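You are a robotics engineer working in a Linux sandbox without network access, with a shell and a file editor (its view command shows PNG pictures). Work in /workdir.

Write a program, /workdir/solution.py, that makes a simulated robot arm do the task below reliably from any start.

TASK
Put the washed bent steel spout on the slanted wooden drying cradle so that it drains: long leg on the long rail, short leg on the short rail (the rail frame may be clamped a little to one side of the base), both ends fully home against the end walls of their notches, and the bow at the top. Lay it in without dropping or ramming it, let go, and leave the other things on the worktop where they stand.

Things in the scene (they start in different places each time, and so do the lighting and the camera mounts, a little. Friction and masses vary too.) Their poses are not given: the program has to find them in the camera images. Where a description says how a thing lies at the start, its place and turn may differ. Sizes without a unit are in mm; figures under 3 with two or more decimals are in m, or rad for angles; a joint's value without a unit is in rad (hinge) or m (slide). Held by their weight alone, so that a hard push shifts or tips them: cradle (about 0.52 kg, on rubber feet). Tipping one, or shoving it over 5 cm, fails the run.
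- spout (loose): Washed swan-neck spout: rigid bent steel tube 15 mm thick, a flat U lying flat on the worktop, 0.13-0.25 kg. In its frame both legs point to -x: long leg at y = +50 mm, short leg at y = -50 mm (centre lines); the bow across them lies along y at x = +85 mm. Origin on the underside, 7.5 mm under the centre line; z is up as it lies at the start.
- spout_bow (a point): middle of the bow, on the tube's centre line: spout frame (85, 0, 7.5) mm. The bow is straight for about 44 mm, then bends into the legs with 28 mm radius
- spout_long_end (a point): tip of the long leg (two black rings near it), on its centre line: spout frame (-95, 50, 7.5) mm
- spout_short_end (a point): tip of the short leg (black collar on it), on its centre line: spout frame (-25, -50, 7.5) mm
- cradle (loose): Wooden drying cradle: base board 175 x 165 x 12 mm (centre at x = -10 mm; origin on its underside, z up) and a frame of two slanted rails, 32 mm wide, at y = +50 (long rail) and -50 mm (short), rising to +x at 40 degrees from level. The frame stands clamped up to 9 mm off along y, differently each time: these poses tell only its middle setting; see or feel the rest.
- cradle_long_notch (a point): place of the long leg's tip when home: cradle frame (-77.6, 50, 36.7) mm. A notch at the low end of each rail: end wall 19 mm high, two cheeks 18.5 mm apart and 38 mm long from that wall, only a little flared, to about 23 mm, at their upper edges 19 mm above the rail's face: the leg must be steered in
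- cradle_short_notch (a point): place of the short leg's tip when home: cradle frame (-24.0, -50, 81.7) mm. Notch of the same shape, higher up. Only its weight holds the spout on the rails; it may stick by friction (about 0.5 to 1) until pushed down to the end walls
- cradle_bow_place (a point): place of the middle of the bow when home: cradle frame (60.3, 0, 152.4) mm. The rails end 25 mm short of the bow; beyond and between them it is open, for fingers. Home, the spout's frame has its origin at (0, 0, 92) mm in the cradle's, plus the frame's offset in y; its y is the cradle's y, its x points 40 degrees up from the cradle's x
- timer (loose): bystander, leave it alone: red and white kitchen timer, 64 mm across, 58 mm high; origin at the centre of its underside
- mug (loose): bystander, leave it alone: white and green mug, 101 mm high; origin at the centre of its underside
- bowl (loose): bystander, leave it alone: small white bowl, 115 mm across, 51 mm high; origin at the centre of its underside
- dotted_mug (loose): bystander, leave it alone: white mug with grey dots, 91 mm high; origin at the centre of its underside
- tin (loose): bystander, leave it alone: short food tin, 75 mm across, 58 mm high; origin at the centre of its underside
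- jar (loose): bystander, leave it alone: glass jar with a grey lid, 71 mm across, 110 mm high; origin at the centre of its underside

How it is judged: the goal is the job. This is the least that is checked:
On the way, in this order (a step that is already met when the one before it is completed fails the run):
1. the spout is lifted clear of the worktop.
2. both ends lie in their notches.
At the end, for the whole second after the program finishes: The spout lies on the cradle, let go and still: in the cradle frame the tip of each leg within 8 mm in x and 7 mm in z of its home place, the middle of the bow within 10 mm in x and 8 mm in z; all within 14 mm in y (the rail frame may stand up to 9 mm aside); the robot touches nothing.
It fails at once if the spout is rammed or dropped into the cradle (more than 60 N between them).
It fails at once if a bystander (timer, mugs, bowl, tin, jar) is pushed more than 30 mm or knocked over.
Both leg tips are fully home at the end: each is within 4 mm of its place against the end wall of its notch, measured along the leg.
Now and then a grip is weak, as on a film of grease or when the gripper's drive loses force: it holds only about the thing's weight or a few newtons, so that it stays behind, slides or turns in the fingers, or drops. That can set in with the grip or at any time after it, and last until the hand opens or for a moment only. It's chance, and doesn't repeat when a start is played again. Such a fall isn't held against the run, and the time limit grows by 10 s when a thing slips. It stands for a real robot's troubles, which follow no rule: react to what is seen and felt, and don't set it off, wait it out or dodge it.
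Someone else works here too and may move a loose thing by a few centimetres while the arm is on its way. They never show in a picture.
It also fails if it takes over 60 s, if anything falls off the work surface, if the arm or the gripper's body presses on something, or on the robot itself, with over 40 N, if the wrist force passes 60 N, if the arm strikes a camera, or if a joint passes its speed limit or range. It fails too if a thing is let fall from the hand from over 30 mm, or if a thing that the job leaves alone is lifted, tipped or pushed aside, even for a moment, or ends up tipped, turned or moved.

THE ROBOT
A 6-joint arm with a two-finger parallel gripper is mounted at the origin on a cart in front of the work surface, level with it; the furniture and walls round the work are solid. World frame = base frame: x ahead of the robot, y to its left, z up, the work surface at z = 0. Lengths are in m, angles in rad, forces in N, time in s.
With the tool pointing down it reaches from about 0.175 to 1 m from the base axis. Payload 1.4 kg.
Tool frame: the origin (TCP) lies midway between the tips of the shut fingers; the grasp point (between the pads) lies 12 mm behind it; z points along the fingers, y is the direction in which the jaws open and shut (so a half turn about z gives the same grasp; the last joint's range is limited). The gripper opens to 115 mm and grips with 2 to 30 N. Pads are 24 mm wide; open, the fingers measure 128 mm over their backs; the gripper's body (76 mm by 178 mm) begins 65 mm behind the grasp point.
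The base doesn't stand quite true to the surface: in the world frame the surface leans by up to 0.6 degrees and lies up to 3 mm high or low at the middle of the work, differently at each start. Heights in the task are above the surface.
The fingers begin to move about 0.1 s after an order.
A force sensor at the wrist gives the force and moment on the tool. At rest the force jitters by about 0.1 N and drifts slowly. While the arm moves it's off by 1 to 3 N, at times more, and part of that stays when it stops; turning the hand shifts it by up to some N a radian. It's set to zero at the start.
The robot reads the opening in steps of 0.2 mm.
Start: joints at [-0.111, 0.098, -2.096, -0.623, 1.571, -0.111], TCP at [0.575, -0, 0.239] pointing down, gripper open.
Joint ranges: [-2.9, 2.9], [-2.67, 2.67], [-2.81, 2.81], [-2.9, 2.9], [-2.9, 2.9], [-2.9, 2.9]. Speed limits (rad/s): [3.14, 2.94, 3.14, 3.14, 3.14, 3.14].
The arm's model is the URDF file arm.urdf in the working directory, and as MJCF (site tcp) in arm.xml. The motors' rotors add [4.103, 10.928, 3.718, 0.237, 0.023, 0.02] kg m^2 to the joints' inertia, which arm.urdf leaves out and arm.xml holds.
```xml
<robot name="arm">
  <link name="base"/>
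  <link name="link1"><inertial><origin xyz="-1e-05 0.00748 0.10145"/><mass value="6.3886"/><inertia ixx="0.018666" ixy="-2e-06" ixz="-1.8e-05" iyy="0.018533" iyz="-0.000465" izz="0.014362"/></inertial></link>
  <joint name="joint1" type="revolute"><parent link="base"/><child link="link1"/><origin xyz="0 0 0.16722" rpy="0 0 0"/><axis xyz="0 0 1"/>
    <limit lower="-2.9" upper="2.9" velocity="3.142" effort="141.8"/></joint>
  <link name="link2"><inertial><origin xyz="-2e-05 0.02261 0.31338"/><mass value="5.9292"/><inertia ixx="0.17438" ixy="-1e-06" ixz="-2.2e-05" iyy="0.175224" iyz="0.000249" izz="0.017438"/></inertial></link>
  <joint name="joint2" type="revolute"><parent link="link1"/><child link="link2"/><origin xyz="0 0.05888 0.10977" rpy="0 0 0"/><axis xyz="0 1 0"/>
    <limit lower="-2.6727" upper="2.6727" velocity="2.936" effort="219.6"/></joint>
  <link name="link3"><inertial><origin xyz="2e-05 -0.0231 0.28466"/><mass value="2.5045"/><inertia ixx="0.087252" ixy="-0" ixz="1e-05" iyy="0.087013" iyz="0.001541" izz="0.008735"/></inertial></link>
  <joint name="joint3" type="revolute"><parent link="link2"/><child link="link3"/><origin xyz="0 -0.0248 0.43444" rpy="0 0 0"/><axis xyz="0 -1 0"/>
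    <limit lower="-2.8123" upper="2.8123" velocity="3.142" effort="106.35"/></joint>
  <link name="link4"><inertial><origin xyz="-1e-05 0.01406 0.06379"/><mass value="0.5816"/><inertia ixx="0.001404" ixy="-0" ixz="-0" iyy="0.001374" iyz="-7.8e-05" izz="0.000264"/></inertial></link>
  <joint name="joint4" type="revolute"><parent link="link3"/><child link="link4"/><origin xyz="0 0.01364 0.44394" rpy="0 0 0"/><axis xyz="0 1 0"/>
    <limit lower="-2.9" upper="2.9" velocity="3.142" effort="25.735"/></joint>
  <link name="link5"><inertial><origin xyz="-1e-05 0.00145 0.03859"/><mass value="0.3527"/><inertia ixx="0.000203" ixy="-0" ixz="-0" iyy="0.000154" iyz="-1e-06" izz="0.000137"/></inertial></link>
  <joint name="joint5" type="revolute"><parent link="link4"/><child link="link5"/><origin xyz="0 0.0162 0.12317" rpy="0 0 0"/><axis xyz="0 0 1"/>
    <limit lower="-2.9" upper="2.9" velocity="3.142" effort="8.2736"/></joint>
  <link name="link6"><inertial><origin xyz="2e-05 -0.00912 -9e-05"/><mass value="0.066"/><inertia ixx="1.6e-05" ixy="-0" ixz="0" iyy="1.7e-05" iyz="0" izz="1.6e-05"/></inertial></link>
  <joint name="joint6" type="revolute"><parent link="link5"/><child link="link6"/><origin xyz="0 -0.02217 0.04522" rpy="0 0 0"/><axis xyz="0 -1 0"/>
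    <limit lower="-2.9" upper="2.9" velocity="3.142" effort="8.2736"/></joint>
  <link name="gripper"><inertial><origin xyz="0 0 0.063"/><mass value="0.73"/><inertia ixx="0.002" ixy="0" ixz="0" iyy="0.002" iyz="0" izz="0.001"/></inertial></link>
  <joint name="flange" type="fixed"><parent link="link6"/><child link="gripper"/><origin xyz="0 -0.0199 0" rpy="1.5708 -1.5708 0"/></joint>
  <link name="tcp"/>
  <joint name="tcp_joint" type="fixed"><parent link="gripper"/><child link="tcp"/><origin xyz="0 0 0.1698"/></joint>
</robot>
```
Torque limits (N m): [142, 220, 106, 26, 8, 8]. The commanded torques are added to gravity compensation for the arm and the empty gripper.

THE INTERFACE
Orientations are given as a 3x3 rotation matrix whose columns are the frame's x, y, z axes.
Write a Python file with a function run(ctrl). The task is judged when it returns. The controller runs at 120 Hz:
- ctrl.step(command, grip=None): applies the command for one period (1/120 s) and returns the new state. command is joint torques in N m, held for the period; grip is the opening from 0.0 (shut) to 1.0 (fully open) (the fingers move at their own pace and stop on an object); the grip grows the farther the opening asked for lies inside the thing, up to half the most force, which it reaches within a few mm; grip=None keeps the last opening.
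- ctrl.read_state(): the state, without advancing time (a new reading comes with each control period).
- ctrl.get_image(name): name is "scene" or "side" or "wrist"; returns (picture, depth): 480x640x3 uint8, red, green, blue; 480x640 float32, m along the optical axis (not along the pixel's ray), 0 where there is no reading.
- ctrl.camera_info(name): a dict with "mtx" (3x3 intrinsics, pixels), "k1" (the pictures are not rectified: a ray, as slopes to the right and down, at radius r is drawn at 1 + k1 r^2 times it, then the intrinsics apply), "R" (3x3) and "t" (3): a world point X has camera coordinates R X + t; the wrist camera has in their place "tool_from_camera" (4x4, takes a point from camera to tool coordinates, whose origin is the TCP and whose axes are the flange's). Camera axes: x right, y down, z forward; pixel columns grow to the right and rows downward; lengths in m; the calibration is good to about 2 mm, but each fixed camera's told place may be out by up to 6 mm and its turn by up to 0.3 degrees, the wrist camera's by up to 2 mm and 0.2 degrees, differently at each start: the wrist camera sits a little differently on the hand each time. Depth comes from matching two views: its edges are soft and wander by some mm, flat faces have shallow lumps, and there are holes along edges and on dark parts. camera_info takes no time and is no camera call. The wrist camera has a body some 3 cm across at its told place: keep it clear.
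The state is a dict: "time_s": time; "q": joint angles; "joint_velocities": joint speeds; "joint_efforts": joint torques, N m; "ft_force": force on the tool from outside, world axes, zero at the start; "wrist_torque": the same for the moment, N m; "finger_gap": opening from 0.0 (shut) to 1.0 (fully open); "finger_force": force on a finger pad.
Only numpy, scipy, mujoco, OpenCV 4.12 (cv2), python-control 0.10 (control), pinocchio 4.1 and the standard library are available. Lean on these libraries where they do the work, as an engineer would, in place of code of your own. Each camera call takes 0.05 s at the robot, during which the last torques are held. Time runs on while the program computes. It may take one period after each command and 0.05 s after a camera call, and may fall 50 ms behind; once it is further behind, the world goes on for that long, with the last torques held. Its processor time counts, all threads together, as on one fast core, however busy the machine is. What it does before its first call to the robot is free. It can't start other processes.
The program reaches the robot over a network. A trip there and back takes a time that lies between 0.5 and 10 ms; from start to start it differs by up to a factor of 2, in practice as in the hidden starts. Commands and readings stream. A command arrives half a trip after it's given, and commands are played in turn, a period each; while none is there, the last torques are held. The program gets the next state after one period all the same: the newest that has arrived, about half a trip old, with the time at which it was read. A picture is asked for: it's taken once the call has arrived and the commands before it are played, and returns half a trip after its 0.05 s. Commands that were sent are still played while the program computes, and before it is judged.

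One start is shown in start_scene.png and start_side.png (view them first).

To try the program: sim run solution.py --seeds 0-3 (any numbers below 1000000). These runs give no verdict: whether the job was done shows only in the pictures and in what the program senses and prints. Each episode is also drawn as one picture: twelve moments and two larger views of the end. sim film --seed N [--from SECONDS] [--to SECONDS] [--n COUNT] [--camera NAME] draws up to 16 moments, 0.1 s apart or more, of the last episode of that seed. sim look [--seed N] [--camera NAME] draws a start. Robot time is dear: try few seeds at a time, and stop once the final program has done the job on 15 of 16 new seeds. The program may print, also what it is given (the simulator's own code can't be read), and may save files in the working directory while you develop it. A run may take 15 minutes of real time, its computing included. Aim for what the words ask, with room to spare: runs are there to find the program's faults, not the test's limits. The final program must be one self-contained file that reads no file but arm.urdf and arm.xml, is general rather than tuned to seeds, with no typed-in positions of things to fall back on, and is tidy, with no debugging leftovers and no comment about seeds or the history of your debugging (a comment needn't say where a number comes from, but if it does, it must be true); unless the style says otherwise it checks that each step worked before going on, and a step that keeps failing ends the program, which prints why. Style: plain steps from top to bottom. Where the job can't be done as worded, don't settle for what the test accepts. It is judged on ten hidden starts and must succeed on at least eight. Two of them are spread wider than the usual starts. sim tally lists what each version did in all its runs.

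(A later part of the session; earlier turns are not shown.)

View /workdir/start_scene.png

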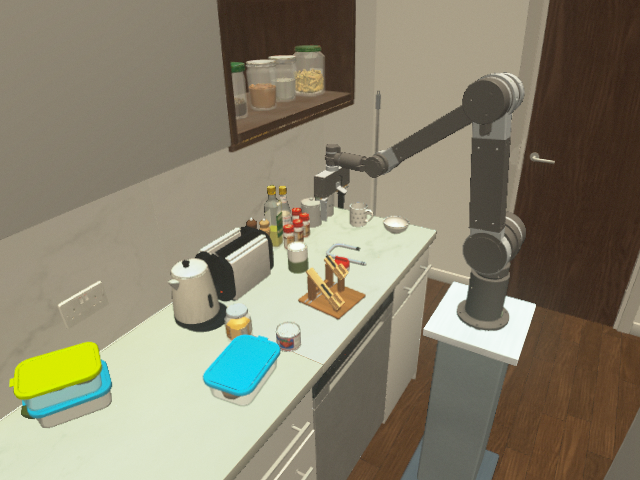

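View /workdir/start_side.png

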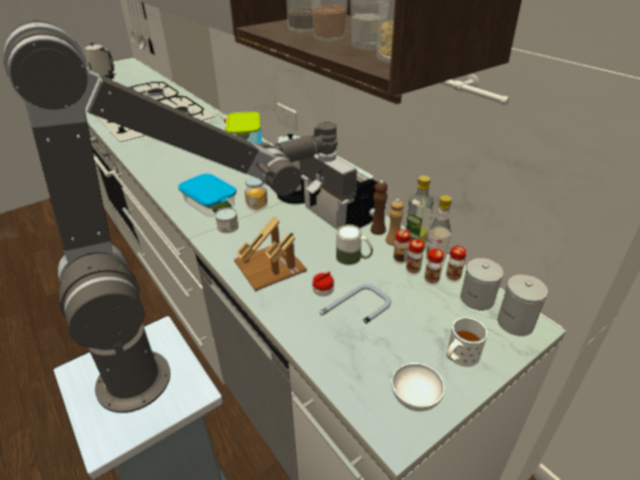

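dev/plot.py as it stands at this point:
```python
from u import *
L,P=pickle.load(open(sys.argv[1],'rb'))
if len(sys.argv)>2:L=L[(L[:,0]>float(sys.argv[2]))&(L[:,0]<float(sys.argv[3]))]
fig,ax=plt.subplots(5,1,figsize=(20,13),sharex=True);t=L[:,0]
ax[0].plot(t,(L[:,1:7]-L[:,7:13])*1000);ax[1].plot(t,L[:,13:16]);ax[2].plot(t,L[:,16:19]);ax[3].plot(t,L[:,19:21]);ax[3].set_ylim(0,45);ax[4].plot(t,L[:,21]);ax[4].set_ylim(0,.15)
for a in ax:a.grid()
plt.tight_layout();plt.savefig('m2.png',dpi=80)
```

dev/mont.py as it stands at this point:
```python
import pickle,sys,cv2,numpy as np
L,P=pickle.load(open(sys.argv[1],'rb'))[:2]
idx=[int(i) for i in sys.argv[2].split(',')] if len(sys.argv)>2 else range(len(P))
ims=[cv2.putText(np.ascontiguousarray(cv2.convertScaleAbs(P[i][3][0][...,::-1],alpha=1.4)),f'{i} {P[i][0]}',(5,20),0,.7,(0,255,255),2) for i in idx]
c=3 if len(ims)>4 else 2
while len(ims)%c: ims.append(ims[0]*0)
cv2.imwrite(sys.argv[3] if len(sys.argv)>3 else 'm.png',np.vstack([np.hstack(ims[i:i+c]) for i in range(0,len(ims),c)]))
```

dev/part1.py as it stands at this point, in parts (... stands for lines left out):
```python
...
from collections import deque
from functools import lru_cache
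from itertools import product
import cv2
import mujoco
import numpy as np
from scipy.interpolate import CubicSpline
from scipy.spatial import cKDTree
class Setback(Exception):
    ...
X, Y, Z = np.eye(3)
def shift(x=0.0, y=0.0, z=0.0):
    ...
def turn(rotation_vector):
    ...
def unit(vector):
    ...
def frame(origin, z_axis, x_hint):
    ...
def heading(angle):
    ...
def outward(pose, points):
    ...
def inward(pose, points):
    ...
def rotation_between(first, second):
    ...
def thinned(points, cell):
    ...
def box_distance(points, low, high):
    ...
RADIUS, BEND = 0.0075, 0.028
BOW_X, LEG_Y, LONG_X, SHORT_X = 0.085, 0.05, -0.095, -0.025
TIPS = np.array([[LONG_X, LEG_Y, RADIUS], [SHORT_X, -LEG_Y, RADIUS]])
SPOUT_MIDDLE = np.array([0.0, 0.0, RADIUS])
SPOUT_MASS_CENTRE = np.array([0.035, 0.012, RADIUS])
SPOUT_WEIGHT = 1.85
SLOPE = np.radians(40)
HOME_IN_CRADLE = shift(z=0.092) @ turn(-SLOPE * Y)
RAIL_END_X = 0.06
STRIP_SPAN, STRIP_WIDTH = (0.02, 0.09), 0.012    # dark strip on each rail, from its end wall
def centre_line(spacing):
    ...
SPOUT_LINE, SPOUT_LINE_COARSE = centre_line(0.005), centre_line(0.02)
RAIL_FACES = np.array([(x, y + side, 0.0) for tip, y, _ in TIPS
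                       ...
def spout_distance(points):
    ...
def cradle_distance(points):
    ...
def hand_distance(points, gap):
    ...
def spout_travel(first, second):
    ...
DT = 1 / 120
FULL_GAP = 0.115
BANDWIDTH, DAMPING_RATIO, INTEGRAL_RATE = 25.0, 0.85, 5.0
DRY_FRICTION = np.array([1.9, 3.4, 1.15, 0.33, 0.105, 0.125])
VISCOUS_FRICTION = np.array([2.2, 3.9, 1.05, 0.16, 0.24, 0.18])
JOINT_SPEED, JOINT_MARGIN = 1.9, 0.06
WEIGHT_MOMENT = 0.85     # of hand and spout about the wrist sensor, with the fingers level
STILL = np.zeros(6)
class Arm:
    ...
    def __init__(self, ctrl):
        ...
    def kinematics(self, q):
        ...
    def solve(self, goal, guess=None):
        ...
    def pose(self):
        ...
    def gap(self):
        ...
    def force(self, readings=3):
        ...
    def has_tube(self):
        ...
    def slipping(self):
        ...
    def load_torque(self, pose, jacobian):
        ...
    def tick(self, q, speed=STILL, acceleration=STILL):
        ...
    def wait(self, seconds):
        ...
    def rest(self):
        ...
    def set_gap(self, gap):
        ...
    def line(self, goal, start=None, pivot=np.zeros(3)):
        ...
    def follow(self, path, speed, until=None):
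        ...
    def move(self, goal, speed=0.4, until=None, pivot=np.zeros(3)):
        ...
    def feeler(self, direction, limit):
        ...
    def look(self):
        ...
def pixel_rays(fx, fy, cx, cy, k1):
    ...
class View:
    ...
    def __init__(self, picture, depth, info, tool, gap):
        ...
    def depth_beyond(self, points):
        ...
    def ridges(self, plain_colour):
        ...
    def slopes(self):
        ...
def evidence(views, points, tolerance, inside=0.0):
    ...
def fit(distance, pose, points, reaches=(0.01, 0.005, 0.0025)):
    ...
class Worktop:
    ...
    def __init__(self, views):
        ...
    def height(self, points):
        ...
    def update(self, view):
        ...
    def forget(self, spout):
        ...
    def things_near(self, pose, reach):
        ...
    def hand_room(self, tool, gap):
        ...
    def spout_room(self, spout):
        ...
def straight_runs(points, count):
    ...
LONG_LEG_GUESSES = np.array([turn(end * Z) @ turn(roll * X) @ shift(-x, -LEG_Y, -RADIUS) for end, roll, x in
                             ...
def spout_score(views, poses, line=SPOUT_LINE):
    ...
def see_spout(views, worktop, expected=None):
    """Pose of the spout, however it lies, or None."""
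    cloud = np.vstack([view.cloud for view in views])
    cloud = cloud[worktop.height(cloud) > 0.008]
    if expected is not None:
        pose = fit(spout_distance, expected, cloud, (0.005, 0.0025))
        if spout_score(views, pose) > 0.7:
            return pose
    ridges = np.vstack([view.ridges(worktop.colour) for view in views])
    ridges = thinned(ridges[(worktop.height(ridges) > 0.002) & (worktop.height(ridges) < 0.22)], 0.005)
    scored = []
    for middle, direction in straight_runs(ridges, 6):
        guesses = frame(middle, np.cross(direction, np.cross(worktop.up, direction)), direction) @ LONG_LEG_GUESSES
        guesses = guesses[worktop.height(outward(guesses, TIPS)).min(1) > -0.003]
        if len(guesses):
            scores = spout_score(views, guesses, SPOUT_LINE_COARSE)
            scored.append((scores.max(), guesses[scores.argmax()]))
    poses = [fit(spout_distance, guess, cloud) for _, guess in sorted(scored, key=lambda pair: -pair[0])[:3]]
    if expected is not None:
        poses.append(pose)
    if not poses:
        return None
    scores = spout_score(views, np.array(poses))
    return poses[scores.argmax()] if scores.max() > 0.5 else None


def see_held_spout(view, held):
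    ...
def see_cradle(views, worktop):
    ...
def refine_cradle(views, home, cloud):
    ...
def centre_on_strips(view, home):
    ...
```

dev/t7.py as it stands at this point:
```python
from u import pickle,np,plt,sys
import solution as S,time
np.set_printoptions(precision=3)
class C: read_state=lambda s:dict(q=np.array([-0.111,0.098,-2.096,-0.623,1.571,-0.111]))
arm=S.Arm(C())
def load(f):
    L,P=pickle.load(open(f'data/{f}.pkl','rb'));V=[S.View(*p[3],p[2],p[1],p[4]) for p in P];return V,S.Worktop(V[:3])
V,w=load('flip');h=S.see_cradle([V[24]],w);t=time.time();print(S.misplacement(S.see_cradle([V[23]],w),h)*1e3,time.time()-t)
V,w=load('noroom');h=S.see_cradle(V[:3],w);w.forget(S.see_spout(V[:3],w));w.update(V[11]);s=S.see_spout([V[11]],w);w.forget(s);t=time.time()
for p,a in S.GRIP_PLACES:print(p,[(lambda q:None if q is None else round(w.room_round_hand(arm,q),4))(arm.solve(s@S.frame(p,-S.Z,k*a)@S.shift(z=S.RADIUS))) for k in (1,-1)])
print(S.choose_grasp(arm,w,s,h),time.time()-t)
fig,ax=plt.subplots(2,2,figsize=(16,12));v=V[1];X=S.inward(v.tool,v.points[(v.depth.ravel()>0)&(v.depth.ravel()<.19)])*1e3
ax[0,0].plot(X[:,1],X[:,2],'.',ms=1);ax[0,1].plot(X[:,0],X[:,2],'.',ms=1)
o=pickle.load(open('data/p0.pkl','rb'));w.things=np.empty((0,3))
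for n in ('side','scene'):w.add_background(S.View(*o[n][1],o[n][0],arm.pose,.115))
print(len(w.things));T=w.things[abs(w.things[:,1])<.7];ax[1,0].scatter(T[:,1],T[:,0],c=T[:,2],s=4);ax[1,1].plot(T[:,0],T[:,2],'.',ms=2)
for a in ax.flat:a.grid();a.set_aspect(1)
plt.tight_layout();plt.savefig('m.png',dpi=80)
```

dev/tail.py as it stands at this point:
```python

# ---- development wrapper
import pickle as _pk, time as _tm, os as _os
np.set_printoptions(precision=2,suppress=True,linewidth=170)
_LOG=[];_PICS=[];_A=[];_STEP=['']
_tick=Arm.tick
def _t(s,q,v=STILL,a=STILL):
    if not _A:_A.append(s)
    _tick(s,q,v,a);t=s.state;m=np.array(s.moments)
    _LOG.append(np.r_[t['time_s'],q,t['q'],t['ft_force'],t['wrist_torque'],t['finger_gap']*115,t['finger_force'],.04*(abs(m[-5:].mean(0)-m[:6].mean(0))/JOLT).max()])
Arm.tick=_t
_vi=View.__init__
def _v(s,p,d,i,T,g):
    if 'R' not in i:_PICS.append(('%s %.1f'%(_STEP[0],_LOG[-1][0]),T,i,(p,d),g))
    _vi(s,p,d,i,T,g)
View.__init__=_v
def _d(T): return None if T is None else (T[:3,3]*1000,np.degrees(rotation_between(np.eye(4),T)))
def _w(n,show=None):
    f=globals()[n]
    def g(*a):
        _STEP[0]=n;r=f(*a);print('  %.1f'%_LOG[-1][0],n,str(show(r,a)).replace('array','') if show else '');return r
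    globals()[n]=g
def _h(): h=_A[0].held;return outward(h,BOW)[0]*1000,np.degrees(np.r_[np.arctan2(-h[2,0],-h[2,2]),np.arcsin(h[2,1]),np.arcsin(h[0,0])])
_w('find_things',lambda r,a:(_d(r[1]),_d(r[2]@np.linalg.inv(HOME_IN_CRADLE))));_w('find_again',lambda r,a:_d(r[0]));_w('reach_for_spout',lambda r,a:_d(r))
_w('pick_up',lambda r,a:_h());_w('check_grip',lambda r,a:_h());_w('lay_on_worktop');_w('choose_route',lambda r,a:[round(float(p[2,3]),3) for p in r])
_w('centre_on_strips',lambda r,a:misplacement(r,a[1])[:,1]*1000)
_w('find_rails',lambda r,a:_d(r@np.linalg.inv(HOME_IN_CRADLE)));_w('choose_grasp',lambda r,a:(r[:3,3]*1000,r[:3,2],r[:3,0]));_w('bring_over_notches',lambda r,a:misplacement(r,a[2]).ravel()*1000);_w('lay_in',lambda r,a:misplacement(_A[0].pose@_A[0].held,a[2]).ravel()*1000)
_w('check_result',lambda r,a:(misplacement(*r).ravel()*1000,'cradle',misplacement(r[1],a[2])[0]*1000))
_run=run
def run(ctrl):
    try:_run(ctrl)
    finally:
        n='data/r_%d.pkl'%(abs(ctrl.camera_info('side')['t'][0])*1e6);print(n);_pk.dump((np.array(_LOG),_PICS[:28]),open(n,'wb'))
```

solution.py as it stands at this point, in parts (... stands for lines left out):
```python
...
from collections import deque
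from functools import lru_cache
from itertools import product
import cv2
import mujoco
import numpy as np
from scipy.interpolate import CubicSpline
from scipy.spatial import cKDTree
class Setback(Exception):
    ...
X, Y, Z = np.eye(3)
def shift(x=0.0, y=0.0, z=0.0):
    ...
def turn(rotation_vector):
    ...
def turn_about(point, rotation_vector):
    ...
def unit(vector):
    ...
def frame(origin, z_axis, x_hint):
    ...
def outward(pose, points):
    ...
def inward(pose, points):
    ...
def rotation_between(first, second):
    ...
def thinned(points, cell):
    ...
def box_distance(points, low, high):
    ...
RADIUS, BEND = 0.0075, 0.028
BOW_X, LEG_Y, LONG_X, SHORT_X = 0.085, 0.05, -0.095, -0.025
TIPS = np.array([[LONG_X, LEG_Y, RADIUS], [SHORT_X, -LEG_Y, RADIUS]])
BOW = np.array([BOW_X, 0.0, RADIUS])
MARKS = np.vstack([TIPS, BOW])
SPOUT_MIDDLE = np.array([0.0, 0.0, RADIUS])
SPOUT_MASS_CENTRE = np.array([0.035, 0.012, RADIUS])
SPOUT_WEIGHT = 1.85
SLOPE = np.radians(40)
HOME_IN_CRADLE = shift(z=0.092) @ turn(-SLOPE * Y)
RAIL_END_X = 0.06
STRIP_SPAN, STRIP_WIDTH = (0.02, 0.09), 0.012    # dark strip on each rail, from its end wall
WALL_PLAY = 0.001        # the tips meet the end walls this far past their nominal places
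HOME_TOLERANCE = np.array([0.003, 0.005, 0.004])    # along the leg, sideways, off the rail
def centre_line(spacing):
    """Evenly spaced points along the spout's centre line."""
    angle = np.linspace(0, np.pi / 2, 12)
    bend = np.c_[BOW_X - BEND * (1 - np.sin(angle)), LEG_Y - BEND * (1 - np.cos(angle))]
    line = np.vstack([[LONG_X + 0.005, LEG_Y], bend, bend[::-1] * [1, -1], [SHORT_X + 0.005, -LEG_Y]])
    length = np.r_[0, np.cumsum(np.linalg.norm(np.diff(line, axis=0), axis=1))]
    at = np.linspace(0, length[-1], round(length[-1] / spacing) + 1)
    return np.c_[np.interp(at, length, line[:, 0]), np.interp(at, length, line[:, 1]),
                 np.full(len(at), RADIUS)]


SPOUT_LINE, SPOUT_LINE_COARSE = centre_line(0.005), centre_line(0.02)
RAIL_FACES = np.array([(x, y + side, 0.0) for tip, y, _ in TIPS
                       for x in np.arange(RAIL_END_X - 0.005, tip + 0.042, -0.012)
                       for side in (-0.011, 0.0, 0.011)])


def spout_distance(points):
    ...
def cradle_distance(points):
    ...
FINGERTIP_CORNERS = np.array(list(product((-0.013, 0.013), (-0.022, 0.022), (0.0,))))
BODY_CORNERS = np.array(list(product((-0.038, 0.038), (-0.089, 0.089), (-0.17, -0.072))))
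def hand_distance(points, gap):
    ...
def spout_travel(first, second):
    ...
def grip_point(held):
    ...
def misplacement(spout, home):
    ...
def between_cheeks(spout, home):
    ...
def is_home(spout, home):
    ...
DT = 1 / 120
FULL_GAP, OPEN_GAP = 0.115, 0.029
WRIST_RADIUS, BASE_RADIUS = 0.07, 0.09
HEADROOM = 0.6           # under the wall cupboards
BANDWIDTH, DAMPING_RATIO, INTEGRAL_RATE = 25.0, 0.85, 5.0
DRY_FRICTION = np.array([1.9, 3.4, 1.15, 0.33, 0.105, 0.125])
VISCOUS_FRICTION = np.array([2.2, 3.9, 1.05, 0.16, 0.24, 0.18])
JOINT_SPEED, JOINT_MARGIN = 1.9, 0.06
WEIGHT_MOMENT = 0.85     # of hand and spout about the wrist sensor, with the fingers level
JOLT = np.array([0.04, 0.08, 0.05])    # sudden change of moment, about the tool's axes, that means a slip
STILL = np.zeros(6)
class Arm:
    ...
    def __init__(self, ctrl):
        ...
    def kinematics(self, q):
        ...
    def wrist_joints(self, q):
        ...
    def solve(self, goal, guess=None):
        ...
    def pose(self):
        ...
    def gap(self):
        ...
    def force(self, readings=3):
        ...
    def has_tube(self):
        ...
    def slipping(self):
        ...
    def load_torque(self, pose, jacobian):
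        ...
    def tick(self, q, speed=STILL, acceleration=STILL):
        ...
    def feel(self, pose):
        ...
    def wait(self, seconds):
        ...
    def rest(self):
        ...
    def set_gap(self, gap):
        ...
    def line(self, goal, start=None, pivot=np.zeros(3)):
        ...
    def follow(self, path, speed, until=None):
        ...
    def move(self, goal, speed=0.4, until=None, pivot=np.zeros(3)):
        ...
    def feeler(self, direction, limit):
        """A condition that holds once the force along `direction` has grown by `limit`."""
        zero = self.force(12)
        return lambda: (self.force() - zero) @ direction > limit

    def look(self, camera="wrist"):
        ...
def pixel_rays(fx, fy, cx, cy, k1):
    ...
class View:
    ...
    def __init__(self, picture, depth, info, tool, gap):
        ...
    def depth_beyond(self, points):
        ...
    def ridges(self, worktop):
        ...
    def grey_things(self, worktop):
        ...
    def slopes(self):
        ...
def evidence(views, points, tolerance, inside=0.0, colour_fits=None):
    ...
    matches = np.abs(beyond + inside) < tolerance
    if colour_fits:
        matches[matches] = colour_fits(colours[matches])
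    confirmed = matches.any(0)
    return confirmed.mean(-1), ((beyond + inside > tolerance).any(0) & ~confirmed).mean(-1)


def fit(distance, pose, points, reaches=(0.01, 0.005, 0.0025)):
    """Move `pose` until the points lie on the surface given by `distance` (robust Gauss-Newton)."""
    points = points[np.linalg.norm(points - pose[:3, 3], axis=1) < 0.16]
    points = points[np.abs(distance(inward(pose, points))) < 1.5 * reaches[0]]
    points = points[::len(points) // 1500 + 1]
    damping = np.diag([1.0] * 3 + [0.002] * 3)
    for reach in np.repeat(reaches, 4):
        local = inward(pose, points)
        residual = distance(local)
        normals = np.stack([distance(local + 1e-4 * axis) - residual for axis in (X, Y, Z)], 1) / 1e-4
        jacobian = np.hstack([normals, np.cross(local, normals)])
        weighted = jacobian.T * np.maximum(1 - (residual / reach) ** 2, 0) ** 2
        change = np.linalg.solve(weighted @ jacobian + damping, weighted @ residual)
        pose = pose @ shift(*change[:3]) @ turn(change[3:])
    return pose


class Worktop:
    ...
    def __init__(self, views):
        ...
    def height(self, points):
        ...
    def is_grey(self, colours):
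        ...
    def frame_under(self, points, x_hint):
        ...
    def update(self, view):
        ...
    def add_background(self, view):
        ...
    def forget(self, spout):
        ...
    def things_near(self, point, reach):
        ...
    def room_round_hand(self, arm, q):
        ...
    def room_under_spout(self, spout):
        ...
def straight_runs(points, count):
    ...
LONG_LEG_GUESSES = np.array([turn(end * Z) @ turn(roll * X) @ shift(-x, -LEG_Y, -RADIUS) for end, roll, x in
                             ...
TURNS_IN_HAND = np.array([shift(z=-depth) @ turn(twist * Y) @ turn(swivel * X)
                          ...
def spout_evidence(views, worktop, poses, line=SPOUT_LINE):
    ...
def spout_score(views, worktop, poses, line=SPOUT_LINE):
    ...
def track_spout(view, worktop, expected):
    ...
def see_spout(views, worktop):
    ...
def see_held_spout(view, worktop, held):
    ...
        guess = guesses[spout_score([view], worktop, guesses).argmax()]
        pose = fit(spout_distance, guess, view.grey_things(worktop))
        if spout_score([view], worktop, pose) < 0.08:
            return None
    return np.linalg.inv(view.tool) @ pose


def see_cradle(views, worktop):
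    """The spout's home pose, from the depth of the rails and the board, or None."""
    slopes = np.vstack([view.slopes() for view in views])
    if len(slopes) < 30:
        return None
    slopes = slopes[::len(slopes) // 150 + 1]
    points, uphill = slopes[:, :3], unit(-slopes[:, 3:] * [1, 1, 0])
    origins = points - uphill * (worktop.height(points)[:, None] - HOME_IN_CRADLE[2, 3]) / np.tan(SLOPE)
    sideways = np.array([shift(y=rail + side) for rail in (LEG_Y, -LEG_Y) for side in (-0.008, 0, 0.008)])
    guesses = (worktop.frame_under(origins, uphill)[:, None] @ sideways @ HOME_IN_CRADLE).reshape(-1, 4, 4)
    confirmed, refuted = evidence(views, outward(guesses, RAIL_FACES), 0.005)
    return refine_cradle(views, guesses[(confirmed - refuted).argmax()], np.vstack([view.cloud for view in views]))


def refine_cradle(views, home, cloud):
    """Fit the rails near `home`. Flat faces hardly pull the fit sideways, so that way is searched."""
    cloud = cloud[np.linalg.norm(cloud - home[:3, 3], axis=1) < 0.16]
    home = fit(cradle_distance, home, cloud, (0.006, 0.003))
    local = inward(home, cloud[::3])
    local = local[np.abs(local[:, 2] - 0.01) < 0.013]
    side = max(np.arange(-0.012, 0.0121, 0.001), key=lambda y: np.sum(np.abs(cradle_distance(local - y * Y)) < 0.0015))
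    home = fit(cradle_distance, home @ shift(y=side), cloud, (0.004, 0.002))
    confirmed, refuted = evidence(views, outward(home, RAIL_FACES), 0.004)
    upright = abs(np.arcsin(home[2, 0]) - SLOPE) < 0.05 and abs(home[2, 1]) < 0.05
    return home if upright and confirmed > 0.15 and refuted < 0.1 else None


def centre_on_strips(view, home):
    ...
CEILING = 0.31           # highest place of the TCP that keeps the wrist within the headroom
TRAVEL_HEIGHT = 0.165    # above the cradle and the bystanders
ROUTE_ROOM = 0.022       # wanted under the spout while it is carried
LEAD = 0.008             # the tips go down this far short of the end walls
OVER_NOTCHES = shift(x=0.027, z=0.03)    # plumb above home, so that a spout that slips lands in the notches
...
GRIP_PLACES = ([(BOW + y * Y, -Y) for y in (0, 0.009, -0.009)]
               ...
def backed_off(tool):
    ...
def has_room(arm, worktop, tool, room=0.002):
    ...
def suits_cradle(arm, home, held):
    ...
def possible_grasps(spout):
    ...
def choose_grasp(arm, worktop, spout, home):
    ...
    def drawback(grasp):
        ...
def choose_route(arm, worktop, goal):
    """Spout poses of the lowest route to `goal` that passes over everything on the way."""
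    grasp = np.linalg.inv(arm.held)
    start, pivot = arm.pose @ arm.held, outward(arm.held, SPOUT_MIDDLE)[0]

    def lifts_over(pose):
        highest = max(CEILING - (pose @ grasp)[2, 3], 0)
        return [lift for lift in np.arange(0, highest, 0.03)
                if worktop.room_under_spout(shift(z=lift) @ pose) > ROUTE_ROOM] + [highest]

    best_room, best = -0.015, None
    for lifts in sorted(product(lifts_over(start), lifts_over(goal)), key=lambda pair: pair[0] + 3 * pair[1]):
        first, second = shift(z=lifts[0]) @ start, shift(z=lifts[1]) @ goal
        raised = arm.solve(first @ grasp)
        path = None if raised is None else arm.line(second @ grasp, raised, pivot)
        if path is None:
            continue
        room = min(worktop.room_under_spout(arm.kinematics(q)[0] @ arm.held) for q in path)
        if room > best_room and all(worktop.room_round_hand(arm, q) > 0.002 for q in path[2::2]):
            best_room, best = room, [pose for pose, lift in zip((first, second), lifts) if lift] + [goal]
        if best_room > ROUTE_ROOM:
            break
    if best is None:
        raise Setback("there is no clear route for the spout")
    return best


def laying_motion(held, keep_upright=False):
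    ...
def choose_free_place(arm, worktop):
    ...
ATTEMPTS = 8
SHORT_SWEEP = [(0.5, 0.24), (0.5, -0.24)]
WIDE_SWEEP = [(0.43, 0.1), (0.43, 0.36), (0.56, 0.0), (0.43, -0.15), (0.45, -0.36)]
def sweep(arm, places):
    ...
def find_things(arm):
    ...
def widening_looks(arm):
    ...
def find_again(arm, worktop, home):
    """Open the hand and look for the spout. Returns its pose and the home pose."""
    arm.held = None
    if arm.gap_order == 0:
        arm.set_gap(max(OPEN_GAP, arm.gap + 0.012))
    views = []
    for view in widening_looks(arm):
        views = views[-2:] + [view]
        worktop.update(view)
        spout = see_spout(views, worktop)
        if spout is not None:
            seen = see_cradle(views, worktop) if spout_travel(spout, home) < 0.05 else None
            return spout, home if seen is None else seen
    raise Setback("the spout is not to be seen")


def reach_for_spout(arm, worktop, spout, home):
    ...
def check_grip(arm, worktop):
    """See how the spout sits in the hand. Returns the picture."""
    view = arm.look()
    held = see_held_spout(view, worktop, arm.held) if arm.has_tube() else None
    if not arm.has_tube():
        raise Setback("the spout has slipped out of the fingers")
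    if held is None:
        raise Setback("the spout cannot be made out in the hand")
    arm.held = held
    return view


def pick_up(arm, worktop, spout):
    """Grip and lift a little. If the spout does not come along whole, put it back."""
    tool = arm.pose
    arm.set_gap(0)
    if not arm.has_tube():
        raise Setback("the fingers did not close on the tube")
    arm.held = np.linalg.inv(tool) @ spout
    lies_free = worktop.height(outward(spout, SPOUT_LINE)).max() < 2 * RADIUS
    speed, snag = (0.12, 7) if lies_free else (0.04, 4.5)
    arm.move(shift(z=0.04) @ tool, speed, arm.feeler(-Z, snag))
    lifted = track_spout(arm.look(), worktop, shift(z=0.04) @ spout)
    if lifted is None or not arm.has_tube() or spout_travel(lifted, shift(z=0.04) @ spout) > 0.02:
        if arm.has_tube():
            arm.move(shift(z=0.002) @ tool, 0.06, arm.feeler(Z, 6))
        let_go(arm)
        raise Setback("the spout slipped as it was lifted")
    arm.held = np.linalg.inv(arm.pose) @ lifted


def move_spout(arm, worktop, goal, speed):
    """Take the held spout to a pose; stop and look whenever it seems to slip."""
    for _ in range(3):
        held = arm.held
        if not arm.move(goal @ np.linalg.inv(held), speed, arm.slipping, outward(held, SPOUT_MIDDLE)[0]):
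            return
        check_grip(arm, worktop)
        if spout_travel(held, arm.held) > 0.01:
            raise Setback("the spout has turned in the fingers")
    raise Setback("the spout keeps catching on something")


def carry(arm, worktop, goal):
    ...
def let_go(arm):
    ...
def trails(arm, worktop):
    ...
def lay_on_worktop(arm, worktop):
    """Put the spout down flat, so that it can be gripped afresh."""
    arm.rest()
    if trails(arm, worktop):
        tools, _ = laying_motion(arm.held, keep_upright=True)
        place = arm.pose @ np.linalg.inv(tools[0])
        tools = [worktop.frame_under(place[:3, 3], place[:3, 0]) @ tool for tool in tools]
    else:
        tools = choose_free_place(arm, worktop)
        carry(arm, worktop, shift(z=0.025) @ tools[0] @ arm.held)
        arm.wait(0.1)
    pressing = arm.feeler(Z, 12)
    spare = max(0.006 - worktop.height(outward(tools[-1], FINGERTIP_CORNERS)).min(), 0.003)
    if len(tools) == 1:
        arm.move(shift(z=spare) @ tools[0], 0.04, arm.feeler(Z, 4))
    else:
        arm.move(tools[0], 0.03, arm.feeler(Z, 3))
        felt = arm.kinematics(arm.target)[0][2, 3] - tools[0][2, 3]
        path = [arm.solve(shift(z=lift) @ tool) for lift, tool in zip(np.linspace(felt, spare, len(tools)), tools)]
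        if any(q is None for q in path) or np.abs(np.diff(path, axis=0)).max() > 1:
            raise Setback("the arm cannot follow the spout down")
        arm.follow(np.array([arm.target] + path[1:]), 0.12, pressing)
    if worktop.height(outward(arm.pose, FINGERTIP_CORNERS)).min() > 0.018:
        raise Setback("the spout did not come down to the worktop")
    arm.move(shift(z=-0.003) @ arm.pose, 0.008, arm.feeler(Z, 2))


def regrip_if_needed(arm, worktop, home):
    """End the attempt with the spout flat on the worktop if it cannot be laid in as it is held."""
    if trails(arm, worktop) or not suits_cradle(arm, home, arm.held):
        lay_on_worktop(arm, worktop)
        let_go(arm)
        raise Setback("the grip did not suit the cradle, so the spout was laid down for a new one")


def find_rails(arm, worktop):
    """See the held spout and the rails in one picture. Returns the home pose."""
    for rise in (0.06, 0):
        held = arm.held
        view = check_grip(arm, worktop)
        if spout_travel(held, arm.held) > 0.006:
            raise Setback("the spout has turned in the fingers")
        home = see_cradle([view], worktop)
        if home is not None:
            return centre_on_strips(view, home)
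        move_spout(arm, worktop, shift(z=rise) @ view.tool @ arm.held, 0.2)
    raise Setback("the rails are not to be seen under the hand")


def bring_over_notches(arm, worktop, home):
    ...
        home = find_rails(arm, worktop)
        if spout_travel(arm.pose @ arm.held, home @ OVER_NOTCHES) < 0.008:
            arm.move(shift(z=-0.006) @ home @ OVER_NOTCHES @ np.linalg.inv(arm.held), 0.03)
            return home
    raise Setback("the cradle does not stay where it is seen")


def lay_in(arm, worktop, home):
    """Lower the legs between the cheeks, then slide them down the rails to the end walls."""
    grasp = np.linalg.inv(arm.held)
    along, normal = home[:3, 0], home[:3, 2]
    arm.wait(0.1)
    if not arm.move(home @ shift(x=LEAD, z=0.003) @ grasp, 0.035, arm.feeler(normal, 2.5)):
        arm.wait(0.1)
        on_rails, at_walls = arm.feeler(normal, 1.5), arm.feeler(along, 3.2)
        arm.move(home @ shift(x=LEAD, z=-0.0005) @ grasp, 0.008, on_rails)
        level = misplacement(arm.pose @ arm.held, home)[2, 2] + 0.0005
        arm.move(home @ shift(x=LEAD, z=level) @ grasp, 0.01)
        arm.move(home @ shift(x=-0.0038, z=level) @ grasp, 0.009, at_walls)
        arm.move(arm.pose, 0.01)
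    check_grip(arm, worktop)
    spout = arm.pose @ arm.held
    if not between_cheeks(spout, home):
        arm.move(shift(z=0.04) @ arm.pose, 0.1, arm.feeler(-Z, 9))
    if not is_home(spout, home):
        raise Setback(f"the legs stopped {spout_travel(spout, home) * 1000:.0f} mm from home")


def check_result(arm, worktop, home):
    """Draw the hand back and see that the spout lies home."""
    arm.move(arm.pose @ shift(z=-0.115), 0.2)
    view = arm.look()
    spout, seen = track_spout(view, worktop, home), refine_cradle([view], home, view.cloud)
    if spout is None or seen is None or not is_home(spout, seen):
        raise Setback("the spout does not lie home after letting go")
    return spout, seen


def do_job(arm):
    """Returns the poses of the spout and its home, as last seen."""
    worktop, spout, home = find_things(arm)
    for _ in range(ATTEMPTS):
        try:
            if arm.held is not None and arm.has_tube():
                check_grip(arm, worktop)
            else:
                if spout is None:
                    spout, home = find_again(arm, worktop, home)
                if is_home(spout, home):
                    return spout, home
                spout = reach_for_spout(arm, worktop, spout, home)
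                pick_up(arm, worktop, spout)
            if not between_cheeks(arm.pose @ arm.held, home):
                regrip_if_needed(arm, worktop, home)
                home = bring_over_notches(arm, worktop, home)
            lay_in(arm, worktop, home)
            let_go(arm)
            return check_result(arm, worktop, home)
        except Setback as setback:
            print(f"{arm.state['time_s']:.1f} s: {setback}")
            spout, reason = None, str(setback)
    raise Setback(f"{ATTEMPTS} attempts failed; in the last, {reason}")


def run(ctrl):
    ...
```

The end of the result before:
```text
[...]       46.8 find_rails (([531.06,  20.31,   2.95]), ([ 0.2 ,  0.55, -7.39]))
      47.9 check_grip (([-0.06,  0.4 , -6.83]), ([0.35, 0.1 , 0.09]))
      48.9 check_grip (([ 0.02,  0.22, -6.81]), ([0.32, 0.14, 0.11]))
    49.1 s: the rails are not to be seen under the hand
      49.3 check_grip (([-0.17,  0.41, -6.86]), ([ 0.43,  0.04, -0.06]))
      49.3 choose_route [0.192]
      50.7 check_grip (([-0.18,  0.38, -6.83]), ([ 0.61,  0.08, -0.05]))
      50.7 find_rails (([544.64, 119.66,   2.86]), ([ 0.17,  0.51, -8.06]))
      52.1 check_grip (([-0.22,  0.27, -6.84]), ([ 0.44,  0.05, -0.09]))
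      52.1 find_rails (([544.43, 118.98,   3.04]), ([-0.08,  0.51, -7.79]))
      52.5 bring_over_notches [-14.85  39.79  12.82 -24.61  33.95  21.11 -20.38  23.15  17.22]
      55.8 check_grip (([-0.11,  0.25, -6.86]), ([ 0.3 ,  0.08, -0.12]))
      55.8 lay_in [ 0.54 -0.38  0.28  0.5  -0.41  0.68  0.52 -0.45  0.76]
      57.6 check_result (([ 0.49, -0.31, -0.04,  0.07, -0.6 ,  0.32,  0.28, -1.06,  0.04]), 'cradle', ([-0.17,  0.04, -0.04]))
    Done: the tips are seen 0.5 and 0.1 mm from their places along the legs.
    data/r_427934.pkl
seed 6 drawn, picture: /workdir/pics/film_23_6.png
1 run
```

```bash
cd /workdir; cp data/r_427934.pkl data/rev.pkl; python3 dev/plot.py data/rev.pkl 9.5 28; python3 dev/mont.py data/rev.pkl 6,12,13,14; python3 -c "
import pickle,numpy as np
L=pickle.load(open('data/rev.pkl','rb'))[0];print(L[np.linalg.norm(L[:,13:16],axis=1)>15,0][::6])"
```

View /workdir/m.png

View /workdir/m2.png

```text
[12.8083 12.8583 12.9083 12.9583 13.0083 13.0583 13.1083 13.1583 13.2083
 13.2583 13.3083 13.3583 13.4083 13.4583 13.5083 13.5583 13.6083 13.6583
 13.7083 13.7583 13.8083 13.8583 13.9083 13.9583 14.0083 14.0583 14.1083
 14.1583 14.2083 14.2583 14.3083 14.3583 14.4083 14.4583 14.5083 14.5583]
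```

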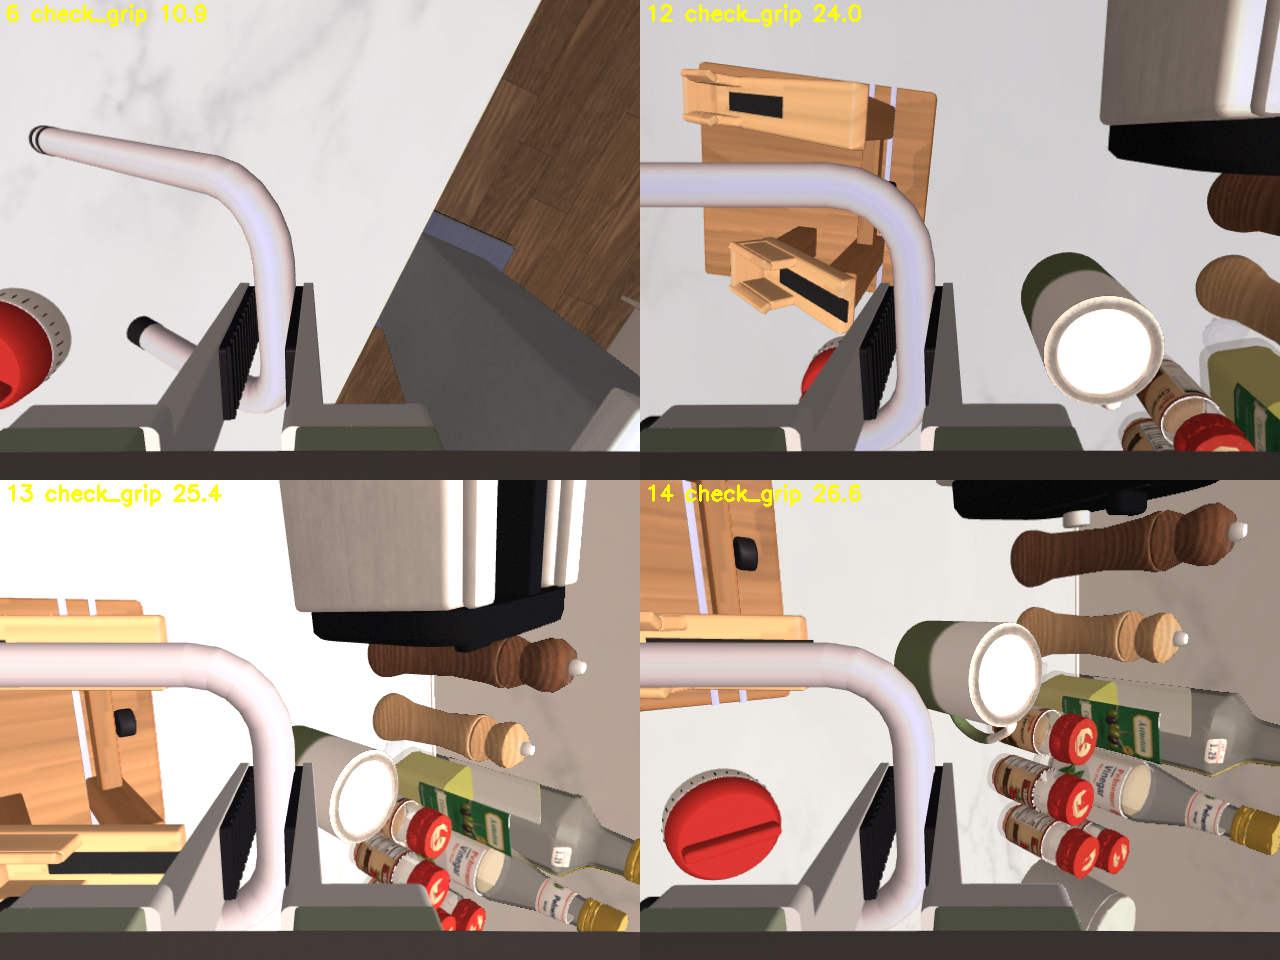

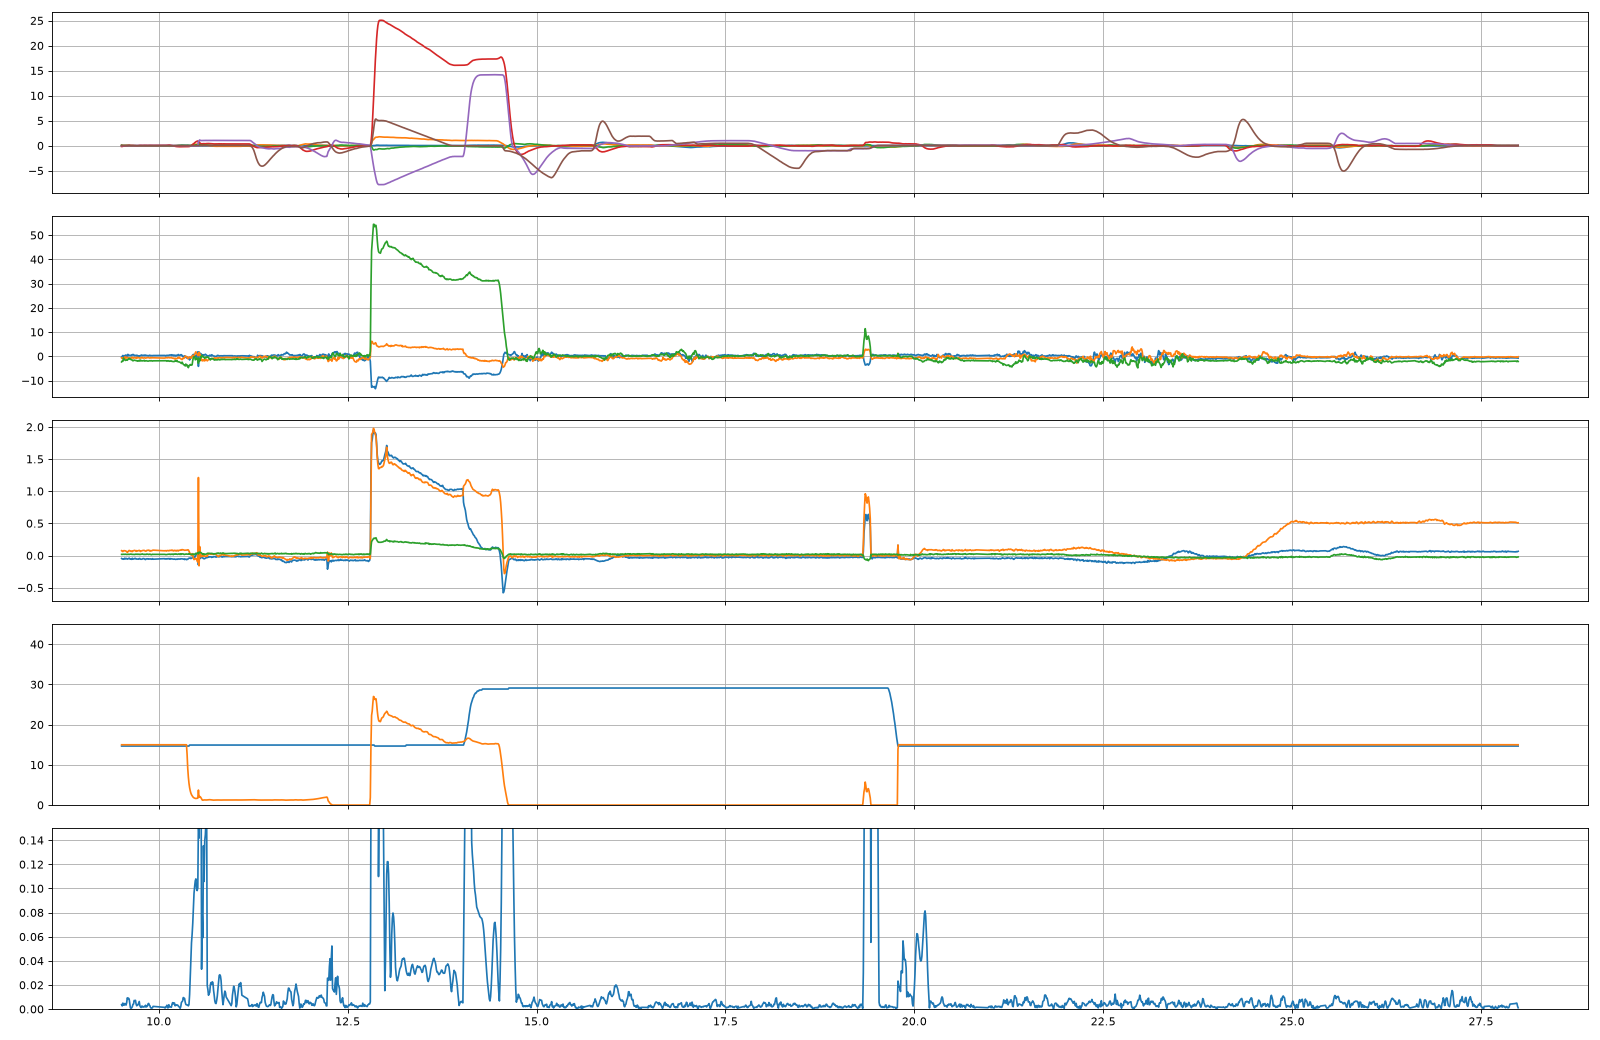

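```bash
cd /workdir; python3 - <<'E'
exec(open('dev/ed.py').read())
r('''has grown by `limit`."""
        zero = self.force(12)
        return lambda: (self.force() - zero) @ direction > limit''','''has grown by `limit`, or a held tube is lost."""
        zero = self.force(12)
        return lambda: (self.force() - zero) @ direction > limit or (self.held is not None and not self.has_tube())''')
r("reaches=(0.01, 0.005, 0.0025)):","reaches=(0.01, 0.005, 0.0025), may_turn=True):")
r("[0.002] * 3)","[0.002 if may_turn else 1e6] * 3)")
r("def see_cradle(views, worktop):","def see_cradle(views, worktop, near=None):")
r('''    confirmed, refuted = evidence(views, outward(guesses, RAIL_FACES), 0.005)
    return refine_cradle(views, guesses[(confirmed - refuted).argmax()], np.vstack([view.cloud for view in views]))
''','''    if near is not None:
        guesses = np.vstack([near[None], guesses[np.linalg.norm(guesses[:, :3, 3] - near[:3, 3], axis=1) < 0.08]])
    confirmed, refuted = evidence(views, outward(guesses, np.vstack([RAIL_FACES, BOARD_FACE])), 0.005)
    return refine_cradle(views, guesses[(confirmed - refuted).argmax()])
''')
r("def refine_cradle(views, home, cloud):","def refine_cradle(views, home, may_turn=True):")
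r("    cloud = cloud[np.linalg.norm(cloud - home","    cloud = np.vstack([view.cloud for view in views])\n    cloud = cloud[np.linalg.norm(cloud - home")
r("cloud, (0.006, 0.003))","cloud, (0.006, 0.003), may_turn)")
r("cloud, (0.004, 0.002))","cloud, (0.004, 0.002), may_turn)")
r("refine_cradle([view], home, view.cloud)","refine_cradle([view], home)")
r("confirmed > 0.15 and","confirmed > 0.1 and")
r("(-0.011, 0.0, 0.011)])\n","(-0.011, 0.0, 0.011)])\nBOARD_FACE = inward(HOME_IN_CRADLE, np.array(list(product((-0.08, -0.04, 0.01, 0.065), (-0.06, 0, 0.06), [0.012]))))\n")
r("seen = see_cradle(views, worktop) if","seen = see_cradle(views, worktop, home) if")
between("def find_rails(","def lay_in(",'''def look_past_spout(arm, worktop):
    """A picture, after making sure that the spout has not turned in the hand."""
    held = arm.held
    view = check_grip(arm, worktop)
    if spout_travel(held, arm.held) > 0.008:
        raise Setback("the spout has turned in the fingers")
    return view


def carry_to_cradle(arm, worktop, home):
    """Carry the spout over the cradle with the hand upright, and see where the cradle stands now."""
    droop = np.arcsin(-arm.held[2, 0])
    lookout = shift(z=0.005) @ home @ OVER_NOTCHES @ turn_about(BOW, (SLOPE - droop) * Y)
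    if spout_travel(arm.pose @ arm.held, home @ OVER_NOTCHES) > 0.04:
        carry(arm, worktop, lookout)
    else:
        move_spout(arm, worktop, lookout, 0.2)
    view = look_past_spout(arm, worktop)
    seen = see_cradle([view], worktop, home)
    if seen is None:
        move_spout(arm, worktop, shift(z=0.07) @ lookout, 0.2)
        view = look_past_spout(arm, worktop)
        seen = see_cradle([view], worktop)
    if seen is None:
        raise Setback("the rails are not to be seen under the hand")
    return centre_on_strips(view, seen)


def line_up(arm, worktop, home):
    """Slant the spout just over the notches, and correct by a picture that shows both legs and rails."""
    move_spout(arm, worktop, home @ OVER_NOTCHES, 0.2)
    view = look_past_spout(arm, worktop)
    seen = refine_cradle([view], home, may_turn=False)
    if seen is None or spout_travel(seen, home) > 0.005:
        raise Setback("the cradle is not where it was just seen")
    home = centre_on_strips(view, seen)
    arm.move(shift(z=-0.006) @ home @ OVER_NOTCHES @ np.linalg.inv(arm.held), 0.03)
    return home


''')
i=s.index("def look_past_spout");j=s.index("def carry_to_cradle");blk=s[i:j];r(blk,"");r("def pick_up(",blk+"def pick_up(")
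r('''        held = arm.held
        if not arm.move(goal @ np.linalg.inv(held), speed, arm.slipping, outward(held, SPOUT_MIDDLE)[0]):
            return
        check_grip(arm, worktop)
        if spout_travel(held, arm.held) > 0.01:
            raise Setback("the spout has turned in the fingers")
''','''        if not arm.move(goal @ np.linalg.inv(arm.held), speed, arm.slipping, outward(arm.held, SPOUT_MIDDLE)[0]):
            return
        look_past_spout(arm, worktop)
''')
r("                home = bring_over_notches(arm, worktop, home)\n","                home = carry_to_cradle(arm, worktop, home)\n                home = line_up(arm, worktop, home)\n")
r('''    held = see_held_spout(view, worktop, arm.held) if arm.has_tube() else None
    if not arm.has_tube():
        raise Setback("the spout has slipped out of the fingers")
''','''    if not arm.has_tube():
        raise Setback("the spout has slipped out of the fingers")
    held = see_held_spout(view, worktop, arm.held)
''')
r("shift(z=0.002) @ tool, 0.06,","shift(z=0.002) @ tool, 0.04,")
between("    pressing = arm.feeler(Z, 12)","def regrip_if_needed",'''    touching, pressing = arm.feeler(Z, 3), arm.feeler(Z, 12)
    spare = max(0.006 - worktop.height(outward(tools[-1], FINGERTIP_CORNERS)).min(), 0.003)
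    if len(tools) == 1:
        arm.move(shift(z=spare) @ tools[0], 0.04, touching)
    else:
        arm.move(tools[0], 0.03, touching)
        felt = arm.kinematics(arm.target)[0][2, 3] - tools[0][2, 3]
        path = [arm.solve(shift(z=lift) @ tool) for lift, tool in zip(np.linspace(felt, spare, len(tools)), tools)]
        if any(q is None for q in path) or np.abs(np.diff(path, axis=0)).max() > 1:
            raise Setback("the arm cannot follow the spout down")
        if not arm.follow(np.array([arm.target] + path[1:-2]), 0.12, pressing):
            arm.follow(np.array(path[-3:]), 0.035, pressing)
    if not arm.has_tube():
        raise Setback("the spout has slipped out of the fingers")
    if worktop.height(outward(arm.pose, FINGERTIP_CORNERS)).min() > 0.018:
        raise Setback("the spout did not come down to the worktop")
    arm.move(shift(z=-0.003) @ arm.pose, 0.008, touching)


''')
r('''        if not arm.has_tube():
''','') if 0 else None
r("    best_room, best = -0.015, None\n","    best_room, best = -0.015, None    # the room is reckoned cautiously, so a last resort may fall a little short\n")
E
sed -i "s/_w('find_rails'/_w('carry_to_cradle'/; s/_w('bring_over_notches'/_w('line_up'/" dev/tail.py
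cat > dev/t11.py <<'E'
exec(open('dev/t7.py').read().split("V,w=load('flip')")[0])
np.set_printoptions(precision=2)
for f,prs in (('rev',[(12,13),(17,18),(22,23)]),('flip',[(23,24)]),('r_427525',[(-4,-3)]),('r_440725',[(-4,-3)]),('r_443753',[(7,8)])):
    L,P=pickle.load(open(f'data/{f}.pkl','rb'));P=[p for p in P if 'R' not in p[2]];V=[S.View(*p[3],p[2],p[1],p[4]) for p in P];w=S.Worktop(V[:3]);h0=S.see_cradle(V[:3],w)
    for i,j in prs:
        a0=S.see_cradle([V[i]],w,h0);a=S.centre_on_strips(V[i],a0);b=S.refine_cradle([V[j]],a,False);c=S.centre_on_strips(V[j],b)
        print(f,S.misplacement(a,a0)[:,1]*1e3,S.misplacement(b,a)[0]*1e3,S.misplacement(c,a)[:,1]*1e3,np.array(S.evidence([V[j]],S.outward(b,S.RAIL_FACES),.004)),
          [(lambda x:x is None or round(S.spout_travel(x,a@d)*1e3))(S.refine_cradle([V[j]],a@d,False)) for d in (S.shift(y=.02),S.shift(y=-.02),S.shift(y=.04),S.shift(y=-.04),S.shift(.015,0,-.013),S.shift(-.015,0,.013))])
E
python3 -m pyflakes solution.py; awk 'length>120{print FNR}' solution.py; OPENBLAS_NUM_THREADS=1 python3 dev/t11.py
```

```text
rev [ 0.35  0.03 -0.46] [ 0.38 -0.45  0.27] [-0.44 -0.21  0.15] [0.31 0.  ] [20, 20, True, True, True, True]
rev [ 0.27  0.02 -0.38] [ 0.18 -0.46  0.21] [-0.38 -0.22  0.04] [0.33 0.  ] [15, 20, True, True, True, True]
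rev [ 0.31  0.07 -0.31] [ 0.18 -0.53  0.2 ] [-0.64 -0.37  0.06] [0.36 0.  ] [True, 19, True, True, True, True]
flip [-0.02  0.03  0.09] [ 0.47 -0.32  0.27] [-0.29 -0.27 -0.22] [0.72 0.  ] [20, 20, True, True, True, True]
r_427525 [ 0.27  0.14 -0.07] [1.1  0.05 0.05] [0.12 0.14 0.17] [0.77 0.  ] [20, 16, True, True, True, True]
r_440725 [0. 0. 0.] [ 0.11 -0.17 -0.11] [-0.17 -0.17 -0.17] [0.44 0.  ] [True, 20, True, True, 15, True]
r_443753 [0.23 0.2  0.16] [-0.15  0.08 -0.52] [0.19 0.21 0.24] [0.77 0.  ] [20, 20, True, True, True, True]
```

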